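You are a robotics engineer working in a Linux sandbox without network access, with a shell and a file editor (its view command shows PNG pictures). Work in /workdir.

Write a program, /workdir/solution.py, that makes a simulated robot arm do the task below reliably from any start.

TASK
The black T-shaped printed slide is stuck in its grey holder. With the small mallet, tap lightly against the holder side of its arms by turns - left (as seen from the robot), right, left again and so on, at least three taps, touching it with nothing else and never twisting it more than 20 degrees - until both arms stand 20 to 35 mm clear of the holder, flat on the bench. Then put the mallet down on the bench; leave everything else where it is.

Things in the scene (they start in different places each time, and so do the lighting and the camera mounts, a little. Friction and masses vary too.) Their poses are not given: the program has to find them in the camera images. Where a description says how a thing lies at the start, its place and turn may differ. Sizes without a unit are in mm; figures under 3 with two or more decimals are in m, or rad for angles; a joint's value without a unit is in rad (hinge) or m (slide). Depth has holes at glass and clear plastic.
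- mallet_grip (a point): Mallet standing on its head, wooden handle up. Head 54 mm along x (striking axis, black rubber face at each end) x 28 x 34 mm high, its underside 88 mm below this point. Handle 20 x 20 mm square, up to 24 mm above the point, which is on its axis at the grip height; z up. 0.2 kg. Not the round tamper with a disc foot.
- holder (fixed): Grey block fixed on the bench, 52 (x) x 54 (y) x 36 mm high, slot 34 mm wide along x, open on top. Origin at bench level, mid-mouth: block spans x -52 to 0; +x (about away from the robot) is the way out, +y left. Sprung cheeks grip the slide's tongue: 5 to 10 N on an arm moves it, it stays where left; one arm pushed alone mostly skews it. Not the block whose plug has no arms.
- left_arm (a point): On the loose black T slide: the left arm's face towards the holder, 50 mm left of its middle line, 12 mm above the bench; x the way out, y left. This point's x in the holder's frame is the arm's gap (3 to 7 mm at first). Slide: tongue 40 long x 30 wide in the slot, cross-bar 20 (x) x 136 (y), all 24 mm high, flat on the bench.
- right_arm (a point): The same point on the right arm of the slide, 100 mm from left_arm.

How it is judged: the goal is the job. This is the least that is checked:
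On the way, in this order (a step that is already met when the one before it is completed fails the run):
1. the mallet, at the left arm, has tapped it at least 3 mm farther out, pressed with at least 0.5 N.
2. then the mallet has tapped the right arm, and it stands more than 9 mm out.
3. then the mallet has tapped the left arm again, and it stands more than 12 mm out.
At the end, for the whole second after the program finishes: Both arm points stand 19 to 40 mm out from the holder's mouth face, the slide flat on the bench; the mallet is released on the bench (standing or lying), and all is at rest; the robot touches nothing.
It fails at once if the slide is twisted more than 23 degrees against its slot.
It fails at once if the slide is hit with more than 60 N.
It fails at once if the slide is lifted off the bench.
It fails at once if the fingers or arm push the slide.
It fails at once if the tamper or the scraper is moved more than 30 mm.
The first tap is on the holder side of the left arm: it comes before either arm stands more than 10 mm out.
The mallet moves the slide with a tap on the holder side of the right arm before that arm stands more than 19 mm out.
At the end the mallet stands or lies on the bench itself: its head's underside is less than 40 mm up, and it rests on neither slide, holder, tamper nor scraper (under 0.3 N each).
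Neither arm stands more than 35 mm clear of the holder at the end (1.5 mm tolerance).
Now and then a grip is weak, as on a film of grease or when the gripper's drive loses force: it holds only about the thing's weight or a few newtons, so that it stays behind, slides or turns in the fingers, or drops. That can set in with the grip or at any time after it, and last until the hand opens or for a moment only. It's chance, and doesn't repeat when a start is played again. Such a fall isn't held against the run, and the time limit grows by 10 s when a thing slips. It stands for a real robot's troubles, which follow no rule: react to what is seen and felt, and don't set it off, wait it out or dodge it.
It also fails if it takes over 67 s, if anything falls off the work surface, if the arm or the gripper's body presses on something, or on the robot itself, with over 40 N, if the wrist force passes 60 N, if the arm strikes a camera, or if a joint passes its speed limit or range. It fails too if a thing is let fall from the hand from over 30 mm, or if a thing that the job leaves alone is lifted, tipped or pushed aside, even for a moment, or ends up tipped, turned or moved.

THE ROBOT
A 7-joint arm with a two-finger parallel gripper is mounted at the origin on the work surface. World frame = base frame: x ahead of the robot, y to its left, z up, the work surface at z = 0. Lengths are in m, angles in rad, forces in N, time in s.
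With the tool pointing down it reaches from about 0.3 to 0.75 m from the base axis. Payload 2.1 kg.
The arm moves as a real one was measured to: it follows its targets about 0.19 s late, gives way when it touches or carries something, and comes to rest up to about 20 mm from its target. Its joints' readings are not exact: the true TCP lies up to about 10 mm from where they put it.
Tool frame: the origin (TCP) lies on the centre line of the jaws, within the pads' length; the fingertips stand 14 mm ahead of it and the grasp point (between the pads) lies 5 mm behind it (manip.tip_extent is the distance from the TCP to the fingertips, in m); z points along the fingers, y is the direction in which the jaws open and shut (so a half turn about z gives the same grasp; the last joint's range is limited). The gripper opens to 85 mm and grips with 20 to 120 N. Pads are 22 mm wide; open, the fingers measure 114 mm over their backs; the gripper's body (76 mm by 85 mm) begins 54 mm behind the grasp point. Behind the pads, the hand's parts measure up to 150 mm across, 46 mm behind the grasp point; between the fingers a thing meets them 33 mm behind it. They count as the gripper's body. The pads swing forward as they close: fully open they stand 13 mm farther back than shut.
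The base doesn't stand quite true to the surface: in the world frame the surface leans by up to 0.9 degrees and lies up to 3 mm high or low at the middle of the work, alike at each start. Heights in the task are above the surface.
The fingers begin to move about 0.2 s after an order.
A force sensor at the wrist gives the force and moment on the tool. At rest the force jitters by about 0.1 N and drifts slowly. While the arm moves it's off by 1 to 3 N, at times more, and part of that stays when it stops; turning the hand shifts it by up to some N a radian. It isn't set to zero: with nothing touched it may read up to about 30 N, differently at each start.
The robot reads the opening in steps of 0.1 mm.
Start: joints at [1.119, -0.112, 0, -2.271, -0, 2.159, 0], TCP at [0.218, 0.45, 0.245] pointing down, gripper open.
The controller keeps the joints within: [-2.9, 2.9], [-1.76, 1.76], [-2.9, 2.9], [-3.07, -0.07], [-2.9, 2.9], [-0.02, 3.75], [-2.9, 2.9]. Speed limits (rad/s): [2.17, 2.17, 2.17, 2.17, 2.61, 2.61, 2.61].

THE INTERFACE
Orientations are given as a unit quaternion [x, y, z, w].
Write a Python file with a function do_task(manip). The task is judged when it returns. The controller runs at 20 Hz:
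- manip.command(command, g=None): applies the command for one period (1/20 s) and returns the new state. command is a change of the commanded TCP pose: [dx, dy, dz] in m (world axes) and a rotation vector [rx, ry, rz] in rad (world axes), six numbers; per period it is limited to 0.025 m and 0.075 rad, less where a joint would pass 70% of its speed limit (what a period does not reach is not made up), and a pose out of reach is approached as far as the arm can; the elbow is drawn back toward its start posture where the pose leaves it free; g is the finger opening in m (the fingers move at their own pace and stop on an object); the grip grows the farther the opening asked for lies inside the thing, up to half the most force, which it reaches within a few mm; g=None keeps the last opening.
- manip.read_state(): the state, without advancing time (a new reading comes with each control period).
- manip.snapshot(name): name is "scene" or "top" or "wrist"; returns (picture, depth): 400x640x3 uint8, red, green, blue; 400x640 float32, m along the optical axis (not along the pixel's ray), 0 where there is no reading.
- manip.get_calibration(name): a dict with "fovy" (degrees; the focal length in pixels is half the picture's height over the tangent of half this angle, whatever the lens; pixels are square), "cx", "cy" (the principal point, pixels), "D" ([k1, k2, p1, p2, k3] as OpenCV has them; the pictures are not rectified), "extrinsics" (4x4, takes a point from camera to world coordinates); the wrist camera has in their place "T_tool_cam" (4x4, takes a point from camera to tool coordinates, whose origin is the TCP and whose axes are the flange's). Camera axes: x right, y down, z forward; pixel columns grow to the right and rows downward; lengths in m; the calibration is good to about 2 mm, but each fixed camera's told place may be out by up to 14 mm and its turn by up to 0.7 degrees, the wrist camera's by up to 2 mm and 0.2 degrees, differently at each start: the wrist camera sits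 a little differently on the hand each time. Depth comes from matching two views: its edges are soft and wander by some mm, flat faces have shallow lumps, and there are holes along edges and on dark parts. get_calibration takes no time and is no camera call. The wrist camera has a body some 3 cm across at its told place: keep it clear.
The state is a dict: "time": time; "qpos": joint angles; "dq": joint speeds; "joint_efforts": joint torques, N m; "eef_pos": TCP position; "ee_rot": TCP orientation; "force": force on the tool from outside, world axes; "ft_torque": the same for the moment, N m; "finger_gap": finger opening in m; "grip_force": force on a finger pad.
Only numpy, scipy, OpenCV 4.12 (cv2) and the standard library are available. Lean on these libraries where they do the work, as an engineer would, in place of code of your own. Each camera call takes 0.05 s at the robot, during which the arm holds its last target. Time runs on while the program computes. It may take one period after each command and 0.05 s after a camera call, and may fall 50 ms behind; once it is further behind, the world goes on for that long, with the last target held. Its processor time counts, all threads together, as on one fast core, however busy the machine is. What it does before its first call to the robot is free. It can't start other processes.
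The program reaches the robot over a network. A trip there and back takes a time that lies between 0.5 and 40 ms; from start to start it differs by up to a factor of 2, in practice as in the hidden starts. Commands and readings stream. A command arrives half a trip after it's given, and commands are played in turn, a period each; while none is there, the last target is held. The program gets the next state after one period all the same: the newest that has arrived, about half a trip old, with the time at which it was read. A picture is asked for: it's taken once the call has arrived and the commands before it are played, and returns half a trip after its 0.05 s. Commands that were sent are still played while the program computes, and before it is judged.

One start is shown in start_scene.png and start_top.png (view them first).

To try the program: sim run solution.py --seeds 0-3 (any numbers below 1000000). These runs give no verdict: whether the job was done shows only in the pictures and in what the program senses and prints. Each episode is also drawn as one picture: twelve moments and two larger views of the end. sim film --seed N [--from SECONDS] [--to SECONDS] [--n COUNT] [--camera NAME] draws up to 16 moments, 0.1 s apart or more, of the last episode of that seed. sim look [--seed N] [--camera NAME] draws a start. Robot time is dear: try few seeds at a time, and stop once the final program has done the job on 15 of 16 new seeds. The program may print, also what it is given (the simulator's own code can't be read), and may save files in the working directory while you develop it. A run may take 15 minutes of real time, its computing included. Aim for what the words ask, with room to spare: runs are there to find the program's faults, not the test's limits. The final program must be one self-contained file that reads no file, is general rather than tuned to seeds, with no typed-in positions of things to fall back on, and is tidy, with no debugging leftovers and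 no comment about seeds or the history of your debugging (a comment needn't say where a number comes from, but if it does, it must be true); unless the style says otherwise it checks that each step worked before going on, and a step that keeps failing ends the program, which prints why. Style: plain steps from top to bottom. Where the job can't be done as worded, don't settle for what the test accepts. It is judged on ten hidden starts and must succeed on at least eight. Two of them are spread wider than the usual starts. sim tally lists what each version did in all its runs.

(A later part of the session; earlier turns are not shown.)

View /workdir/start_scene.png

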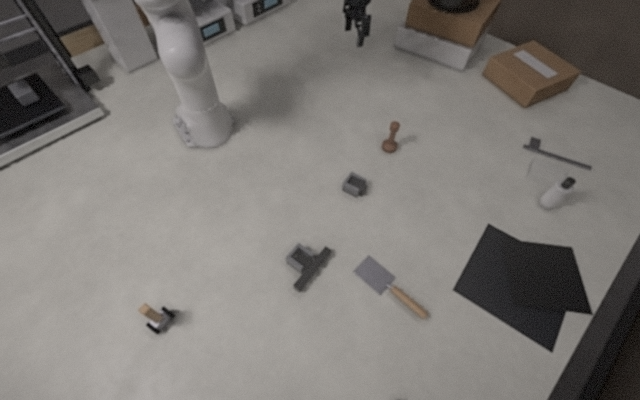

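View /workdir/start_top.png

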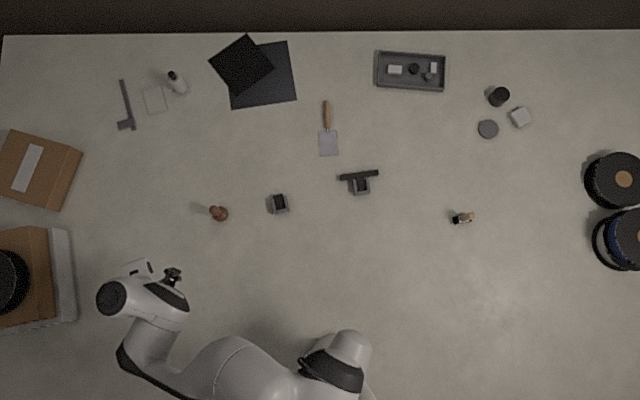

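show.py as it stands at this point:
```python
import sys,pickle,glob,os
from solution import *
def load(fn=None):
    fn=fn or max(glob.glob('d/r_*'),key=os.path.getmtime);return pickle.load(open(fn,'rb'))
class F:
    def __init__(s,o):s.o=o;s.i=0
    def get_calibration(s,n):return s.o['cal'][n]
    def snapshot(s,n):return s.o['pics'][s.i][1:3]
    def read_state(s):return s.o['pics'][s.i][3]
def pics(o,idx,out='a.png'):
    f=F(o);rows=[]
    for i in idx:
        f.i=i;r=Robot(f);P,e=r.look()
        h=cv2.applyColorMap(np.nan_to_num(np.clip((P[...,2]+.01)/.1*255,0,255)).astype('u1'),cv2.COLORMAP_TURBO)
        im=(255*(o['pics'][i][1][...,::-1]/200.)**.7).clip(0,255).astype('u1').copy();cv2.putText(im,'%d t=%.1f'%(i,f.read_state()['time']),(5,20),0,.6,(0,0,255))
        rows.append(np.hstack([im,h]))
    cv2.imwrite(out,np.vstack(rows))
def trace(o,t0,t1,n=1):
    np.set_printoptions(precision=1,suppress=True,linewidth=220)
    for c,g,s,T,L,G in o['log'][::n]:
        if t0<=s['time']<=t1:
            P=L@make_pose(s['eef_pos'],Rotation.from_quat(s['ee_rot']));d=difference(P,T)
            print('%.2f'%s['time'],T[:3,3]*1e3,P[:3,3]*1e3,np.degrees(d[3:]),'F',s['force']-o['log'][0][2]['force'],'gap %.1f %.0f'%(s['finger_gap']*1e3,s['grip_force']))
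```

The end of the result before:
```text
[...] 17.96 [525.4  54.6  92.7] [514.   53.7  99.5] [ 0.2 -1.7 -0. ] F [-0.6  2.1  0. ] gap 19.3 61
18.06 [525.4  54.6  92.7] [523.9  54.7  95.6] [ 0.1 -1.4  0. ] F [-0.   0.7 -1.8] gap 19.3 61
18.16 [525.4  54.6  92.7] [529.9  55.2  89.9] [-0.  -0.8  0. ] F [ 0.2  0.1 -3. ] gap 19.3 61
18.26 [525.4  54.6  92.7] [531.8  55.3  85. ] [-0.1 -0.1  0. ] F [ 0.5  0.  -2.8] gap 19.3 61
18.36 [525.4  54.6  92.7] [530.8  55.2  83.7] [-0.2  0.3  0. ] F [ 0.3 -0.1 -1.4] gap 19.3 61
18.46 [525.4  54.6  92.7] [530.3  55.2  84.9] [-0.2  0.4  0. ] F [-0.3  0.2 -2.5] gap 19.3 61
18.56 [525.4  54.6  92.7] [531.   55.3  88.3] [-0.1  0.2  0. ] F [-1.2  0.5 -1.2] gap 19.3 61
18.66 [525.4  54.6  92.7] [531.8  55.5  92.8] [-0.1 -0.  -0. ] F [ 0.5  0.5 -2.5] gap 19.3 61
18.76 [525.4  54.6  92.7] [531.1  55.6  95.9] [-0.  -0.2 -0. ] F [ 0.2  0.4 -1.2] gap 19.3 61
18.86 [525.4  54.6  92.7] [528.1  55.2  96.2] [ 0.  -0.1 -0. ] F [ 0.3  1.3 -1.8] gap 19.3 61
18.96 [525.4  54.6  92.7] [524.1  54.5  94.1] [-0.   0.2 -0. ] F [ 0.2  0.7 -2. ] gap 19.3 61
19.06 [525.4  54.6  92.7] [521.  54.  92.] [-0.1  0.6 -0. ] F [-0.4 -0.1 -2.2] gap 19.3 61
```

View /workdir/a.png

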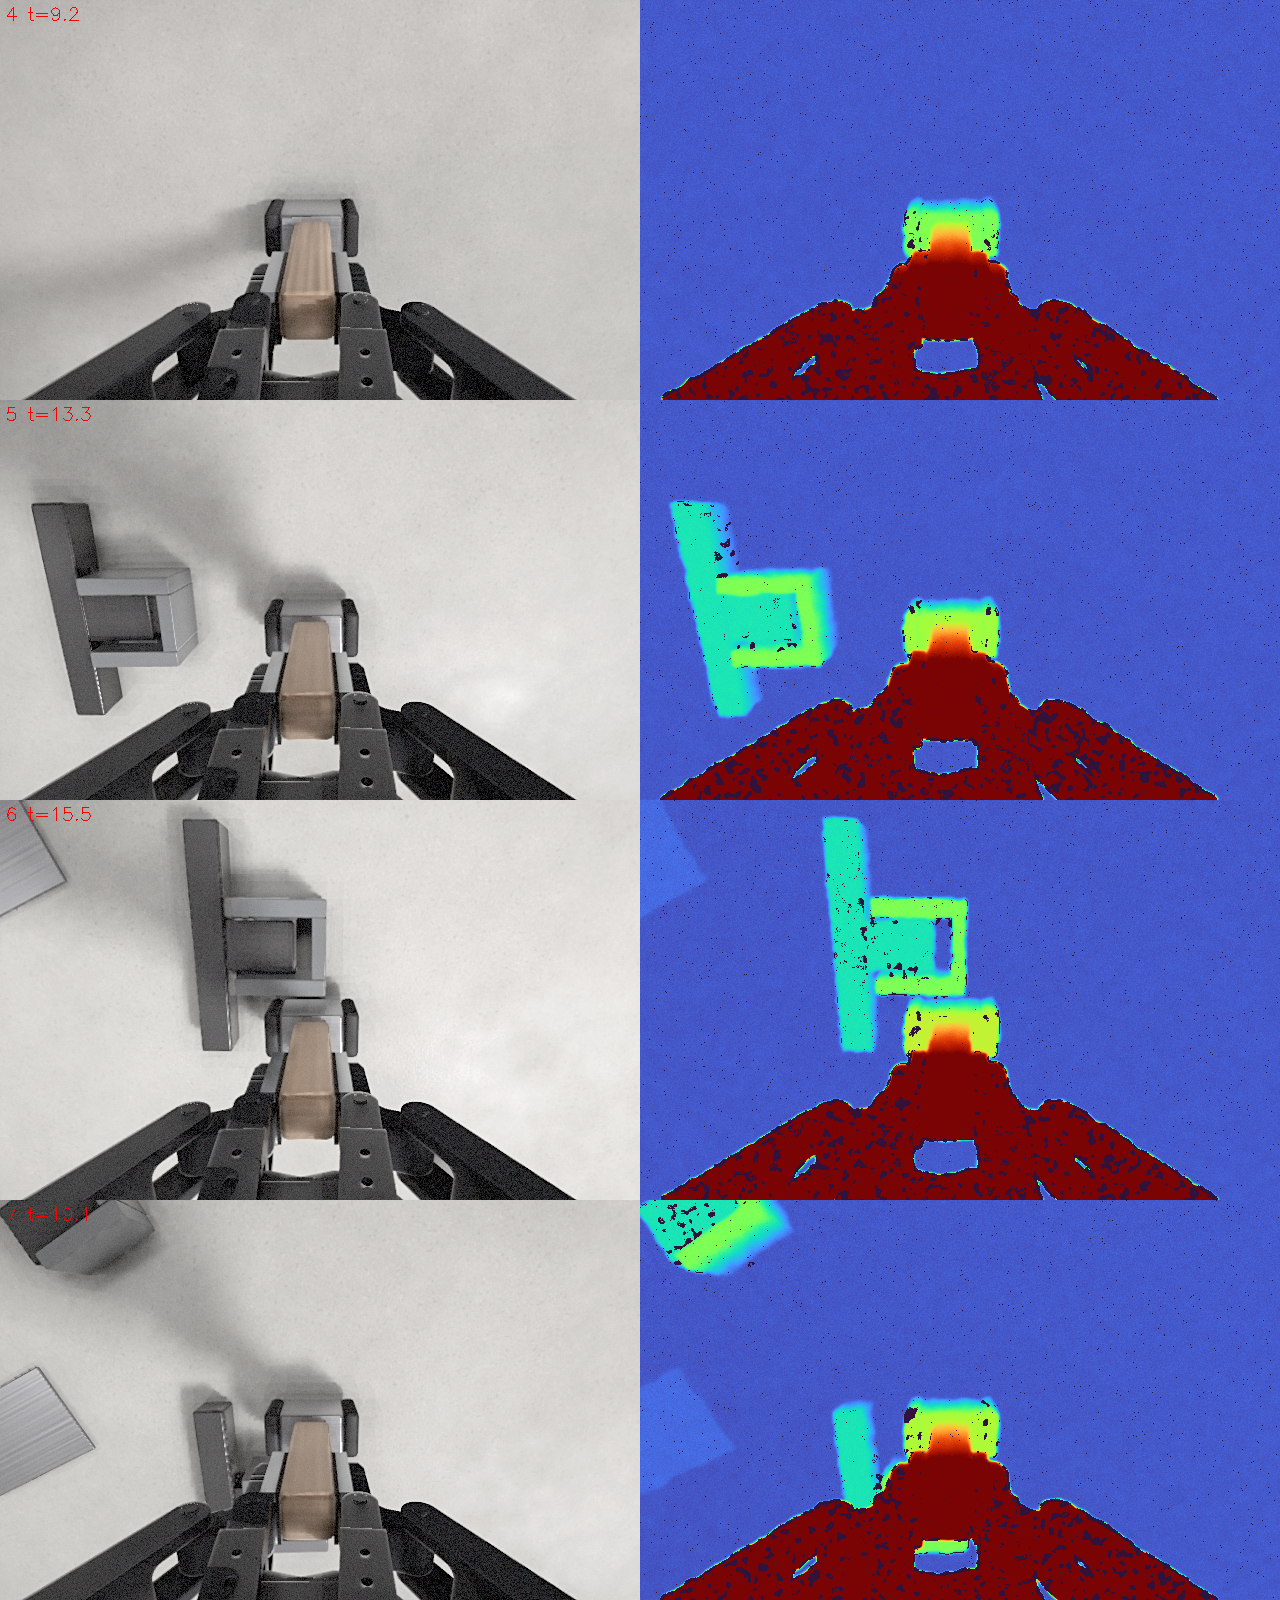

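```bash
cd /workdir; cat > ident.py <<'E'
from show import *
np.set_printoptions(precision=4,suppress=True,linewidth=200)
DH=[(0,.333,0),(0,0,-1),(0,.316,1),(.0825,0,1),(-.0825,.384,-1),(0,0,1),(.088,0,1)]
def fk(q):
    T=np.eye(4);Fs=[]
    for (a,d,s),t in zip(DH,q):
        T=T@make_pose((a,0,0),Rotation.from_euler('x',s*np.pi/2))@flat_pose(0,0,t,d);Fs.append(T)
    return Fs
def jac(q,p):
    return np.array([np.r_[np.cross(F[:3,2],p-F[:3,3]),F[:3,2]] for F in fk(q)]).T
def sp(s):return make_pose(s['eef_pos'],Rotation.from_quat(s['ee_rot']))
runs=[]
for fn in sorted(glob.glob('d/q_*')):
    o=pickle.load(open(fn,'rb'));runs.append([(make_pose(p,Rotation.from_quat(q)),s) for p,q,s in o['log']])
for fn in sorted(glob.glob('d/r_*'))[:1]:
    o=load(fn);T=sp(o['pics'][0][3]);L=[]
    for c,g,s,*_ in o['log']:T=displaced(T,c);L.append((T,s))
    runs.append(L)
if __name__=='__main__':
  s=runs[0][0][1];print(np.linalg.inv(fk(s['qpos'])[-1])@sp(s))
  s=runs[0][200][1];print(np.linalg.inv(fk(s['qpos'])[-1])@sp(s))
  W=1500;img=np.full((7*200,W,3),255,'u1')
  for L in runs:
    dq=np.array([s['dq'] for _,s in L]);t=np.array([s['time'] for _,s in L])
    Js=np.array([jac(s['qpos'],s['eef_pos']) for _,s in L])
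    ddq=np.gradient(dq,t,axis=0)
    for d in (0,1,2):
        E=np.array([np.linalg.pinv(Js[i])@difference(L[max(i-d,0)][0],sp(L[i][1])) for i in range(len(L))])
        out=[]
        for j in range(7):
            m=abs(dq[:,j])>.01;A=np.c_[dq[:,j],ddq[:,j],np.sign(dq[:,j]),np.ones(len(L))][m]
            k=np.linalg.lstsq(A,E[m,j],rcond=None)[0];out.append(np.r_[k,(E[m,j]-A@k).std()])
        print('delay',d);print(np.array(out))
E
python3 ident.py
```

```text
[[ 1.      0.      0.     -0.    ]
 [-0.      1.     -0.     -0.    ]
 [-0.      0.      1.      0.2664]
 [ 0.      0.      0.      1.    ]]
[[ 1.     -0.      0.      0.    ]
 [ 0.      1.      0.      0.    ]
 [-0.     -0.      1.      0.2664]
 [ 0.      0.      0.      1.    ]]
delay 0
[[ 0.1693  0.0178  0.0069  0.0068  0.0059]
 [ 0.2496  0.0307  0.0226 -0.015   0.01  ]
 [ 0.1209  0.0129  0.0077 -0.0099  0.0045]
 [ 0.2743  0.0248  0.024  -0.0064  0.0144]
 [ 0.1354 -0.0021  0.0193  0.0065  0.0037]
 [ 0.2527  0.0158  0.0232 -0.0062  0.0105]
 [ 0.1932  0.0156  0.0277 -0.0008  0.0102]]
delay 1
[[ 0.1308  0.012   0.0079  0.0071  0.0049]
 [ 0.2147  0.0228  0.0205 -0.0139  0.0076]
 [ 0.0991  0.0099  0.0058 -0.0073  0.0039]
 [ 0.2387  0.0161  0.0212 -0.0045  0.0107]
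 [ 0.0955 -0.0036  0.0192  0.0054  0.0036]
 [ 0.2188  0.0099  0.0227 -0.007   0.0095]
 [ 0.1504  0.0097  0.0282  0.0015  0.0079]]
delay 2
[[ 0.09    0.0063  0.0086  0.0068  0.0046]
 [ 0.1767  0.0146  0.0187 -0.0129  0.0066]
 [ 0.0726  0.007   0.0041 -0.0048  0.0034]
 [ 0.1988  0.0072  0.0189 -0.0028  0.0089]
 [ 0.0573 -0.0047  0.0189  0.0042  0.0035]
 [ 0.1779  0.0038  0.0224 -0.0077  0.0089]
 [ 0.1054  0.004   0.0282  0.0031  0.0068]]
delay 0
[[ 0.1918  0.006  -0.0155 -0.0335  0.0322]
 [ 0.3524  0.0114  0.0038  0.012   0.0434]
 [ 0.2964 -0.0329 -0.0147 -0.0379  0.0205]
 [ 0.348   0.0135  0.0061  0.0219  0.0563]
 [ 0.2693 -0.032   0.0122  0.0158  0.0327]
 [ 0.2375  0.0081  0.0174 -0.0105  0.0238]
 [ 0.1899 -0.0119  0.0198 -0.0788  0.0379]]
delay 1
[[ 0.1443  0.0021 -0.0117 -0.0358  0.0294]
 [ 0.3162  0.0049  0.0012  0.0155  0.0428]
 [ 0.2369 -0.0319 -0.0108 -0.0351  0.0189]
 [ 0.3072  0.0054  0.0036  0.0253  0.0554]
 [ 0.23   -0.0316  0.0142  0.0203  0.031 ]
 [ 0.2026  0.0046  0.0169 -0.0107  0.0234]
 [ 0.1577 -0.0156  0.0195 -0.0771  0.0371]]
delay 2
[[ 0.0963 -0.0015 -0.0079 -0.0381  0.027 ]
 [ 0.2772 -0.0014 -0.0012  0.0182  0.0424]
 [ 0.1759 -0.0297 -0.0067 -0.0322  0.0179]
 [ 0.2634 -0.0025  0.0014  0.0279  0.0548]
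 [ 0.1878 -0.0306  0.016   0.024   0.0298]
 [ 0.1643  0.0009  0.0164 -0.0109  0.023 ]
 [ 0.1219 -0.0193  0.0187 -0.0758  0.036 ]]
delay 0
[[ 0.2045  0.0079 -0.0188  0.0079  0.0243]
 [ 0.2656  0.0292  0.0167 -0.0147  0.0204]
 [ 0.2579 -0.009  -0.0164 -0.009   0.0257]
 [ 0.2681  0.0302  0.0152 -0.009   0.0191]
 [ 0.2176 -0.0149  0.0085 -0.0043  0.0159]
 [ 0.1634  0.0143  0.0266 -0.0033  0.017 ]
 [ 0.2044  0.0084  0.0163  0.0026  0.0239]]
delay 1
[[ 0.1671  0.005  -0.0158  0.0068  0.0191]
 [ 0.2284  0.0202  0.017  -0.0132  0.0152]
 [ 0.2059 -0.0081 -0.0141 -0.0072  0.0195]
 [ 0.2289  0.0196  0.0151 -0.0061  0.0136]
 [ 0.1709 -0.0143  0.0101 -0.0032  0.0129]
 [ 0.1444  0.0095  0.0247 -0.0051  0.0134]
 [ 0.1662  0.0036  0.017   0.004   0.0183]]
delay 2
[[ 0.1276  0.0021 -0.0128  0.0057  0.0145]
 [ 0.1875  0.0117  0.0171 -0.0121  0.0118]
 [ 0.1526 -0.007  -0.0117 -0.0054  0.0138]
 [ 0.1847  0.0097  0.0154 -0.0038  0.0108]
 [ 0.122  -0.0129  0.0114 -0.0024  0.0102]
 [ 0.1154  0.0042  0.0231 -0.0065  0.0112]
 [ 0.1227 -0.0007  0.018   0.0048  0.0135]]
```

```bash
cd /workdir; cat > model.py <<'E'
from ident import *
MS=[4.97,.647,3.228,3.587,1.226,1.666,.735+1.2]
COM=np.array([[.004,.002,-.05],[-.003,-.029,.003],[.0275,.039,-.0665],[-.053,.104,.0275],[-.012,.041,-.038],[.06,-.014,-.01],[0,0,.13]])
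IN=np.array([[.7,.7,.009],[.008,.028,.026],[.037,.036,.011],[.026,.02,.028],[.036,.029,.009],[.002,.004,.005],[.02,.02,.007]])
def kin(q):
    T=np.eye(4);Fs=[]
    for (a,d,s),t in zip(DH,q):
        c,n=np.cos(t),np.sin(t);ca=1-abs(s)
        T=T@np.array([[c,-n,0,a],[n*ca,c*ca,-s,-s*d],[n*s,c*s,ca,ca*d],[0,0,0,1]]);Fs.append(T)
    Fs=np.array(Fs);E=T.copy();E[:3,3]+=.2664*T[:3,2]
    return Fs,E
def J_at(Fs,p):return np.vstack([np.cross(Fs[:,:3,2],p-Fs[:,:3,3]).T,Fs[:,:3,2].T])
def mass(Fs):
    M=np.zeros((7,7))
    for i in range(7):
        J=J_at(Fs,apply(Fs[i],COM[i]));J[:,i+1:]=0;R=Fs[i,:3,:3]
        M+=MS[i]*J[:3].T@J[:3]+J[3:].T@R@np.diag(IN[i])@R.T@J[3:]
    return M
Q0=np.array([1.119,-.112,0,-2.271,0,2.159,0])
def ik(q,T,ns=.1):
    q=q.copy()
    for k in range(3):
        Fs,E=kin(q);J=J_at(Fs,E[:3,3]);Ji=np.linalg.pinv(J)
        q+=Ji@difference(T,E)
        if k==0:q+=(np.eye(7)-Ji@J)@(Q0-q)*ns
    return q
if __name__=='__main__':
  for L in runs:
    for ns in (0,.02,.1,.3):
        q=Q0;Q=[]
        for T,s in L:q=ik(q,T,ns);Q.append(q)
        Q=np.array(Q);qm=np.array([s['qpos'] for _,s in L]);print(ns,np.abs(Q[:-4]-qm[4:]).mean(0))
    print(np.c_[Q,qm][::40].round(2))
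E
python3 model.py
```

```text
0 [0.3201 0.0269 0.325  0.0219 0.1338 0.02   0.0936]
0.02 [0.2124 0.0183 0.2148 0.0211 0.0809 0.0182 0.0577]
0.1 [0.2095 0.0175 0.2106 0.0211 0.0764 0.018  0.0531]
0.3 [0.2108 0.017  0.2119 0.021  0.0759 0.0179 0.0523]
[[ 1.12 -0.11 -0.   -2.27 -0.    2.16 -0.    1.12 -0.11 -0.   -2.27 -0.    2.16  0.  ]
 [ 0.71  0.4  -0.1  -1.72  0.04  2.12 -0.87  0.8   0.31 -0.15 -1.86  0.04  2.18 -0.78]
 [ 0.64  0.51 -0.05 -1.67  0.03  2.18 -0.92  0.67  0.51 -0.08 -1.67  0.05  2.16 -0.91]
 [ 0.47  0.19 -0.3  -2.14  0.07  2.32 -1.41  0.4   0.28 -0.12 -2.02  0.04  2.28 -1.25]
 [ 0.24  0.18 -0.46 -2.14  0.11  2.3  -1.86 -0.02  0.17 -0.19 -2.14  0.04  2.3  -1.79]
 [ 0.13  0.28 -0.3  -2.2   0.13  2.46 -1.83 -0.11  0.29 -0.09 -2.17  0.04  2.44 -1.79]
 [ 0.17  0.29 -0.29 -2.19  0.13  2.46 -1.78 -0.08  0.29 -0.04 -2.18  0.04  2.45 -1.74]
 [ 0.16  0.3  -0.28 -2.17  0.13  2.46 -1.78 -0.09  0.29 -0.03 -2.18  0.04  2.45 -1.73]
 [ 0.14  0.32 -0.26 -2.14  0.13  2.45 -1.77 -0.09  0.3  -0.03 -2.16  0.03  2.45 -1.73]
 [ 0.29  0.16 -0.41 -2.39  0.11  2.53 -1.78 -0.1   0.19 -0.03 -2.34  0.03  2.5  -1.73]
 [ 0.09  0.22 -0.41 -2.31  0.14  2.5  -2.   -0.25  0.19 -0.07 -2.33  0.03  2.51 -1.9 ]
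 [ 0.    0.32 -0.3  -2.13  0.15  2.43 -1.97 -0.25  0.31 -0.04 -2.16  0.03  2.47 -1.9 ]
 [ 0.02  0.31 -0.32 -2.13  0.15  2.42 -1.97 -0.26  0.31 -0.03 -2.14  0.03  2.45 -1.9 ]
 [ 0.    0.33 -0.3  -2.13  0.15  2.44 -1.97 -0.27  0.31 -0.03 -2.14  0.03  2.45 -1.9 ]]
0 [0.6524 0.1124 0.7304 0.0485 0.2954 0.0468 0.2769]
0.02 [0.2169 0.0478 0.2909 0.043  0.1034 0.026  0.1448]
0.1 [0.209  0.0417 0.2757 0.0423 0.0904 0.0238 0.137 ]
0.3 [0.212  0.0408 0.277  0.0422 0.088  0.0236 0.136 ]
[[ 1.12 -0.11 -0.   -2.27 -0.    2.16 -0.    1.12 -0.11 -0.   -2.27 -0.    2.16 -0.  ]
 [ 0.19  0.15 -0.97 -2.17  0.16  2.25 -1.03  0.2  -0.39 -0.81 -2.54 -0.28  2.26 -0.63]
 [-0.26  0.38 -0.6  -1.97  0.28  2.27 -1.08 -0.33  0.23 -0.47 -2.12  0.15  2.3  -0.96]
 [ 0.39 -0.   -0.67 -2.39 -0.    2.38 -1.19 -0.34  0.01 -0.02 -2.38  0.02  2.37 -1.05]
 [ 0.57  0.1  -0.38 -2.24  0.05  2.33 -1.41  0.09  0.08  0.18 -2.26 -0.    2.35 -1.27]
 [ 0.47  0.24 -0.23 -2.26  0.09  2.49 -1.39  0.19  0.22  0.09 -2.26 -0.02  2.47 -1.27]
 [ 0.48  0.27 -0.19 -2.21  0.08  2.47 -1.35  0.3   0.25  0.06 -2.22 -0.02  2.47 -1.22]
 [ 0.47  0.28 -0.19 -2.2   0.08  2.47 -1.35  0.32  0.27  0.03 -2.2  -0.02  2.47 -1.22]
 [ 0.45  0.29 -0.18 -2.17  0.08  2.46 -1.35  0.33  0.29  0.02 -2.17 -0.02  2.47 -1.22]
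 [ 0.59  0.14 -0.27 -2.4   0.07  2.53 -1.3   0.37  0.19  0.02 -2.34 -0.01  2.5  -1.19]
 [ 0.52  0.09 -0.4  -2.47  0.06  2.56 -1.5   0.27  0.1  -0.07 -2.46 -0.01  2.53 -1.36]
 [ 0.4   0.21 -0.29 -2.3   0.1   2.5  -1.54  0.24  0.18 -0.05 -2.34 -0.    2.53 -1.37]
 [ 0.42  0.19 -0.31 -2.3   0.09  2.48 -1.54  0.22  0.18 -0.04 -2.32 -0.    2.51 -1.37]
 [ 0.39  0.21 -0.29 -2.3   0.1   2.5  -1.54  0.22  0.19 -0.03 -2.32 -0.    2.51 -1.37]]
0 [0.7345 0.111  0.7521 0.0357 0.3375 0.0628 0.227 ]
0.02 [0.3576 0.0491 0.3636 0.0332 0.1403 0.0274 0.0968]
0.1 [0.3501 0.0433 0.3515 0.0329 0.1215 0.024  0.0856]
0.3 [0.355  0.042  0.3561 0.0326 0.1195 0.0234 0.0843]
[[ 1.12 -0.11 -0.   -2.28 -0.    2.16 -0.    1.12 -0.11 -0.   -2.27 -0.    2.16 -0.  ]
 [ 0.34  0.02 -1.01 -2.34 -0.06  2.34 -0.96  0.24 -0.36 -0.81 -2.59 -0.34  2.31 -0.7 ]
 [-0.23  0.36 -0.64 -2.01  0.26  2.29 -1.1  -0.41  0.3  -0.45 -2.    0.17  2.27 -1.11]
 [-0.35  0.5  -0.51 -1.99  0.33  2.42 -1.08 -0.64  0.37 -0.22 -2.    0.1   2.35 -0.94]
 [-0.36  0.47 -0.51 -2.01  0.32  2.41 -1.07 -0.74  0.44 -0.11 -2.    0.06  2.44 -0.91]
 [ 0.45 -0.05 -0.67 -2.63 -0.12  2.61 -0.58 -0.48  0.06  0.16 -2.55 -0.03  2.6  -0.71]
 [ 0.66  0.08 -0.34 -2.47  0.01  2.54 -0.93  0.01  0.14  0.28 -2.43 -0.09  2.56 -0.85]
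 [ 0.49  0.28 -0.23 -2.16  0.08  2.46 -1.02  0.15  0.35  0.11 -2.1  -0.07  2.45 -0.92]
 [ 0.61  0.1  -0.31 -2.44  0.04  2.58 -0.89  0.24  0.25  0.07 -2.25 -0.04  2.51 -0.87]
 [ 0.45  0.18 -0.35 -2.34  0.12  2.53 -1.19  0.15  0.2  -0.04 -2.33  0.01  2.54 -1.09]]
```

```bash
cd /workdir; python3 - <<'E'
s=open('model.py').read()
s=s[:s.index("def ik")]+'''
def ik(q,T,ns=.1):
    q=q.copy()
    for k in range(2):
        Fs,E=kin(q);J=J_at(Fs,E[:3,3]);Ji=np.linalg.pinv(J)
        q+=Ji@difference(T,E)
        if k==0:q+=(np.eye(7)-Ji@J)[:,2]*-q[2]*ns
    return q
KQ=np.array([40,30,50,25,35,25,10.]);KQD=np.array([4,6,5,5,3,2,1.]);KX=np.array([400,400,400,15,15,15.]);KXD=np.array([37,37,37,2,2,2.])
class Sim:
    def __init__(s,p,q):
        s.p=p;s.q=q.copy();s.v=np.zeros(7);s.z=np.zeros(7);s.buf=[q.copy()]*40;s.ext=None
    def run(s,qd,n=10):
        p=s.p;dt=.005;Fs,E=kin(s.q);J=J_at(Fs,E[:3,3]);M=mass(Fs)+np.eye(7)*p[0]
        K=np.diag(KQ*p[1])+J.T@np.diag(KX*np.repeat(p[2:4],3))@J;D=np.diag(KQD*p[4])+J.T@np.diag(KXD*np.repeat(p[5:7],3))@J
        F=abs(p[8:15]);d=np.clip(p[7]/dt,0,38);i=int(d);f=d-i;q0=s.q.copy()
        for k in range(n):
            s.buf=[qd]+s.buf[:-1];u=s.buf[i]*(1-f)+s.buf[i+1]*f
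            c=F/np.hypot(s.v,.002)
            tau=K@(u-s.q)+p[15:22]
            if s.ext:tau=tau+J[:3].T@s.ext(E[:3,3]+J[:3]@(s.q-q0),J[:3]@s.v)
            s.v=np.linalg.solve(M+dt*(D+np.diag(c)),M@s.v+dt*tau);s.q=s.q+dt*s.v
if __name__=='__main__':
  best=[]
  for ns in (.05,.1,.15,.25,.5):
    r=[]
    for L in runs:
        q=Q0;Q=[]
        for T,s in L:q=ik(q,T,ns);Q.append(q)
        Q=np.array(Q);qm=np.array([s['qpos'] for _,s in L]);r.append(np.abs(Q[:-4]-qm[4:]).mean(0)[2])
    print(ns,r);best.append((sum(r),ns))
  ns=min(best)[1];data=[]
  for L in (runs[0][:440],runs[2]):
        q=Q0;Q=[]
        for T,s in L:q=ik(q,T,ns);Q.append(q)
        data.append((Q,[s for _,s in L],[sp(s) for _,s in L]))
  def res(p):
    out=[]
    for k,(Q,S,P) in enumerate(data):
        m=Sim(p,S[0]['qpos']);t=S[0]['time']-.05
        for i,(q,s,T) in enumerate(zip(Q,S,P)):
            n=int(round((s['time']-t)/.005));t+=n*.005
            if n>10:m.run(Q[i-1],n-10)
            m.run(q,min(n,10))
            if i%2:out.append(difference(kin(m.q)[1],T)*[1,1,1,.15,.15,.15]*(1 if k==0 or s['time']>4 else .3))
    return np.ravel(out)*1e3
  p0=np.r_[.2,1,1,1,1,1,1,.05,.5,.8,.5,.8,.5,.4,.3,np.zeros(7)+.01]
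  print(res(p0).reshape(-1,6).std(0))
  r=optimize.least_squares(res,p0,diff_step=.02,x_scale=abs(p0)+.1,loss='soft_l1',max_nfev=14)
  print(r.x,r.fun.reshape(-1,6).std(0));pickle.dump((r.x,ns),open('d/model.pkl','wb'))
'''
open('model.py','w').write(s)
E
time OMP_NUM_THREADS=1 python3 model.py
```

```text
0.05 [np.float64(0.030344822801390742), np.float64(0.03684226320237217), np.float64(0.05473952136632586)]
0.1 [np.float64(0.051484318662261955), np.float64(0.08927895378139399), np.float64(0.1450790637132572)]
0.15 [np.float64(0.0585173012855289), np.float64(0.1099507094588734), np.float64(0.17726200497323452)]
0.25 [np.float64(0.06412464584907188), np.float64(0.12627588012236937), np.float64(0.20301628743080483)]
0.5 [np.float64(0.0683324809604812), np.float64(0.13797186338086434), np.float64(0.22220821710542885)]
[5.4963 8.3754 3.7767 1.4321 1.4846 2.5654]
/workdir/model.py:39: RuntimeWarning: overflow encountered in matmul
  tau=K@(u-s.q)+p[15:22]
numpy/linalg/_linalg.py:2431: RuntimeWarning: invalid value encountered in det
  r = _umath_linalg.det(a, signature=signature)
Traceback (most recent call last):
  File "/workdir/model.py", line 68, in <module>
    r=optimize.least_squares(res,p0,diff_step=.02,x_scale=abs(p0)+.1,loss='soft_l1',max_nfev=14)
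  File "/workdir/model.py", line 64, in res
    if i%2:out.append(difference(kin(m.q)[1],T)*[1,1,1,.15,.15,.15]*(1 if k==0 or s['time']>4 else .3))
                      ~~~~~~~~~~^^^^^^^^^^^^^^^
  File "/workdir/solution.py", line 74, in difference
    turn = Rotation.from_matrix(a[:3, :3] @ b[:3, :3].T)
  File "scipy/spatial/transform/_rotation.pyx", line 1159, in scipy.spatial.transform._rotation.Rotation.from_matrix
numpy.linalg.LinAlgError: SVD did not converge

real	0m33.592s
user	0m33.330s
sys	0m0.220s
```

```bash
cd /workdir; sed -i 's/for ns in (.05,.1,.15,.25,.5)/for ns in (.02,.025,.03,.035,.04)/; s/loss=.soft_l1.,max_nfev=14/loss="soft_l1",max_nfev=25,bounds=(np.r_[[.01]*15,[-3]*7],np.r_[[5]*7,.18,[5]*14])/' model.py; time OMP_NUM_THREADS=1 python3 model.py
```

```text
0.02 [np.float64(0.029947362108166273), np.float64(0.07765767567059823), np.float64(0.11872356046573732)]
0.025 [np.float64(0.015536177703497354), np.float64(0.05222655172359358), np.float64(0.07736280496257225)]
0.03 [np.float64(0.0111951213048801), np.float64(0.03411678906979614), np.float64(0.044159846090223415)]
0.035 [np.float64(0.013605616079119306), np.float64(0.021342372206593584), np.float64(0.02055865157703647)]
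0.04 [np.float64(0.01988239984335746), np.float64(0.020384731050719047), np.float64(0.02005935556461977)]
[5.5006 8.3608 3.7556 1.3919 1.5052 2.4997]
[ 0.072   1.9296  0.9271  0.7265  1.8526  0.8998  0.7847  0.1328  0.9525  1.559   0.6343  1.7192  1.6861  1.6252  0.8142  0.4867  1.8325 -0.2546 -1.079   0.526   0.0443 -0.1134] [1.2415 1.1011 1.3673 0.4153 0.6054 0.4482]

real	5m9.652s
user	5m9.323s
sys	0m0.240s
```

```bash
cd /workdir; cat > ctl.py <<'E'
from model import *
import itertools
P,NS=pickle.load(open('d/model.pkl','rb'))
class Fake:
    def __init__(s,T,p=P):
        q=np.array([0,.3,0,-2.1,0,2.4,-1.57])
        for i in range(30):q=ik(q,T,.5)
        s.m=Sim(p,q);s.q=q;s.T=T;s.t=0;s.tr=[]
    def read_state(s):
        E=kin(s.m.q)[1];return dict(time=s.t,qpos=s.m.q,eef_pos=E[:3,3],ee_rot=Rotation.from_matrix(E[:3,:3]).as_quat(),force=np.zeros(3),finger_gap=.02)
    def command(s,c,g=None):
        s.T=displaced(s.T,c);s.q=ik(s.q,s.T,NS);s.m.run(s.q);s.t+=.05;s.tr.append(kin(s.m.q)[1]);return s.read_state()
class A(Arm):
    W=np.array([0,0,.1,.25,.3,.2,.1,.05]);al=.3;ff=0;ki=0;mode=0
    def __init__(s,m):
        super().__init__(m);s.h=deque([s.target]*8,8);s.dirn=np.zeros(7)
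    def step(s,target,opening=None):
        pose=s.pose()
        e=s.W@[difference(p,pose) for p in s.h]
        if s.ki:s.trim+=s.ki*.05*np.clip(e,-.005*np.array([1,1,1,4,4,4]),.005*np.array([1,1,1,4,4,4]))
        else:s.trim+=s.al*(e-s.trim)
        Fs,E=kin(s.state['qpos']);J=J_at(Fs,E[:3,3]);p=P
        dq=np.linalg.pinv(J)@difference(target,s.target)
        s.dirn=np.clip(s.dirn+dq/.004,-1,1)
        K=np.diag(KQ*p[1])+J.T@np.diag(KX*np.repeat(p[2:4],3))@J
        f=s.ff*J@(np.linalg.solve(K,p[8:15]*s.dirn) if s.mode==0 else CJ*s.dirn)
        c=difference(displaced(target,s.trim+f),s.sent)
        s.state=s.manip.command(c,opening);s.sent=displaced(s.sent,c);s.target=target
        s.h.appendleft(target if s.ki else displaced(target,s.trim))
CJ=np.array([.005,.012,.003,.013,.018,.02,.026])
def trial(**kw):
    out=[]
    for H in (flat_pose(.58,.09,-.35),flat_pose(.6,-.18,.3),flat_pose(.54,0,0)):
        W=lambda x,y,z=.092:H@tool_down(x,y,np.pi/2,z)
        f=Fake(W(-.13,-.2));a=A(f);a.__dict__.update(kw)
        a.move(W(-.13,.02));a.settle();f.tr=[];t0=f.t;ends=[]
        for sd in (1,-1,1):
            a.move(W(-.1,sd*.052),W(-.04,sd*.052),speed=kw.get('v',.18));a.settle();ends.append(np.linalg.norm(difference(a.pose(),a.target)[:3]))
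            a.move(W(-.01,sd*.052),speed=.04)
            a.move(W(-.1,sd*.052),W(-.1,0),speed=kw.get('v',.18))
        h=np.array([apply(np.linalg.inv(H)@T,(0,0,.083)) for T in f.tr])
        lane=h[:,0]>-.079
        out.append([(h[:,2].min()-.009)*1e3,(h[:,2].max()-.009)*1e3,(abs(h[lane,1]).min()-.052)*1e3,(abs(h[lane,1]).max()-.052)*1e3,np.mean(ends)*1e3,f.t-t0])
    o=np.array(out);print(kw,np.round([o[:,0].min(),o[:,1].max(),o[:,2].min(),o[:,3].max(),o[:,4].mean(),o[:,5].mean()],1))
if __name__=='__main__':
  np.set_printoptions(precision=1)
  for ff,mode in ((0,0),(1,0),(.8,0),(1,1),(.7,1)):
    for kw in (dict(ki=1),dict(ki=2),dict(al=.15),dict(al=.35)):trial(ff=ff,mode=mode,**kw)
E
OMP_NUM_THREADS=1 python3 ctl.py
```

```text
{'ff': 0, 'mode': 0, 'ki': 1} [-10.   10.   -6.4  10.4   2.3  12.3]
{'ff': 0, 'mode': 0, 'ki': 2} [-10.   13.5  -5.4  10.7   2.9  12.4]
{'ff': 0, 'mode': 0, 'al': 0.15} [-9.5 13.  -3.9 10.5  4.7 13. ]
{'ff': 0, 'mode': 0, 'al': 0.35} [-9.6 11.7 -6.1 10.   4.1 13. ]
{'ff': 1, 'mode': 0, 'ki': 1} [-4.6  7.5 -7.3  7.1  3.5 12.5]
{'ff': 1, 'mode': 0, 'ki': 2} [-5.9 12.3 -7.8  6.9  5.4 13. ]
{'ff': 1, 'mode': 0, 'al': 0.15} [-5.8 12.  -7.6  7.4  5.3 13. ]
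{'ff': 1, 'mode': 0, 'al': 0.35} [-8.8 11.6 -7.   8.3  4.2 13. ]
{'ff': 0.8, 'mode': 0, 'ki': 1} [-5.7  7.6 -7.3  7.   3.  12.1]
{'ff': 0.8, 'mode': 0, 'ki': 2} [-6.  12.7 -6.9  7.1  5.1 13. ]
{'ff': 0.8, 'mode': 0, 'al': 0.15} [-6.  12.3 -6.8  7.4  5.2 13. ]
{'ff': 0.8, 'mode': 0, 'al': 0.35} [-8.8 11.6 -6.5  8.1  4.2 13. ]
{'ff': 1, 'mode': 1, 'ki': 1} [ -4.3   6.9 -14.6  13.3   3.3  13. ]
{'ff': 1, 'mode': 1, 'ki': 2} [ -5.8  13.  -14.   13.2   3.7  12.9]
{'ff': 1, 'mode': 1, 'al': 0.15} [ -6.   12.5 -11.3  12.6   4.9  13. ]
{'ff': 1, 'mode': 1, 'al': 0.35} [-9.4 11.6 -9.3 12.4  4.1 13. ]
{'ff': 0.7, 'mode': 1, 'ki': 1} [ -4.3   6.9 -12.6   9.8   2.7  12.9]
{'ff': 0.7, 'mode': 1, 'ki': 2} [ -5.7  13.2 -12.   11.7   3.3  12.7]
{'ff': 0.7, 'mode': 1, 'al': 0.15} [-5.9 12.8 -9.  11.7  4.9 13. ]
{'ff': 0.7, 'mode': 1, 'al': 0.35} [-9.2 11.7 -7.5 11.8  4.  13. ]
```

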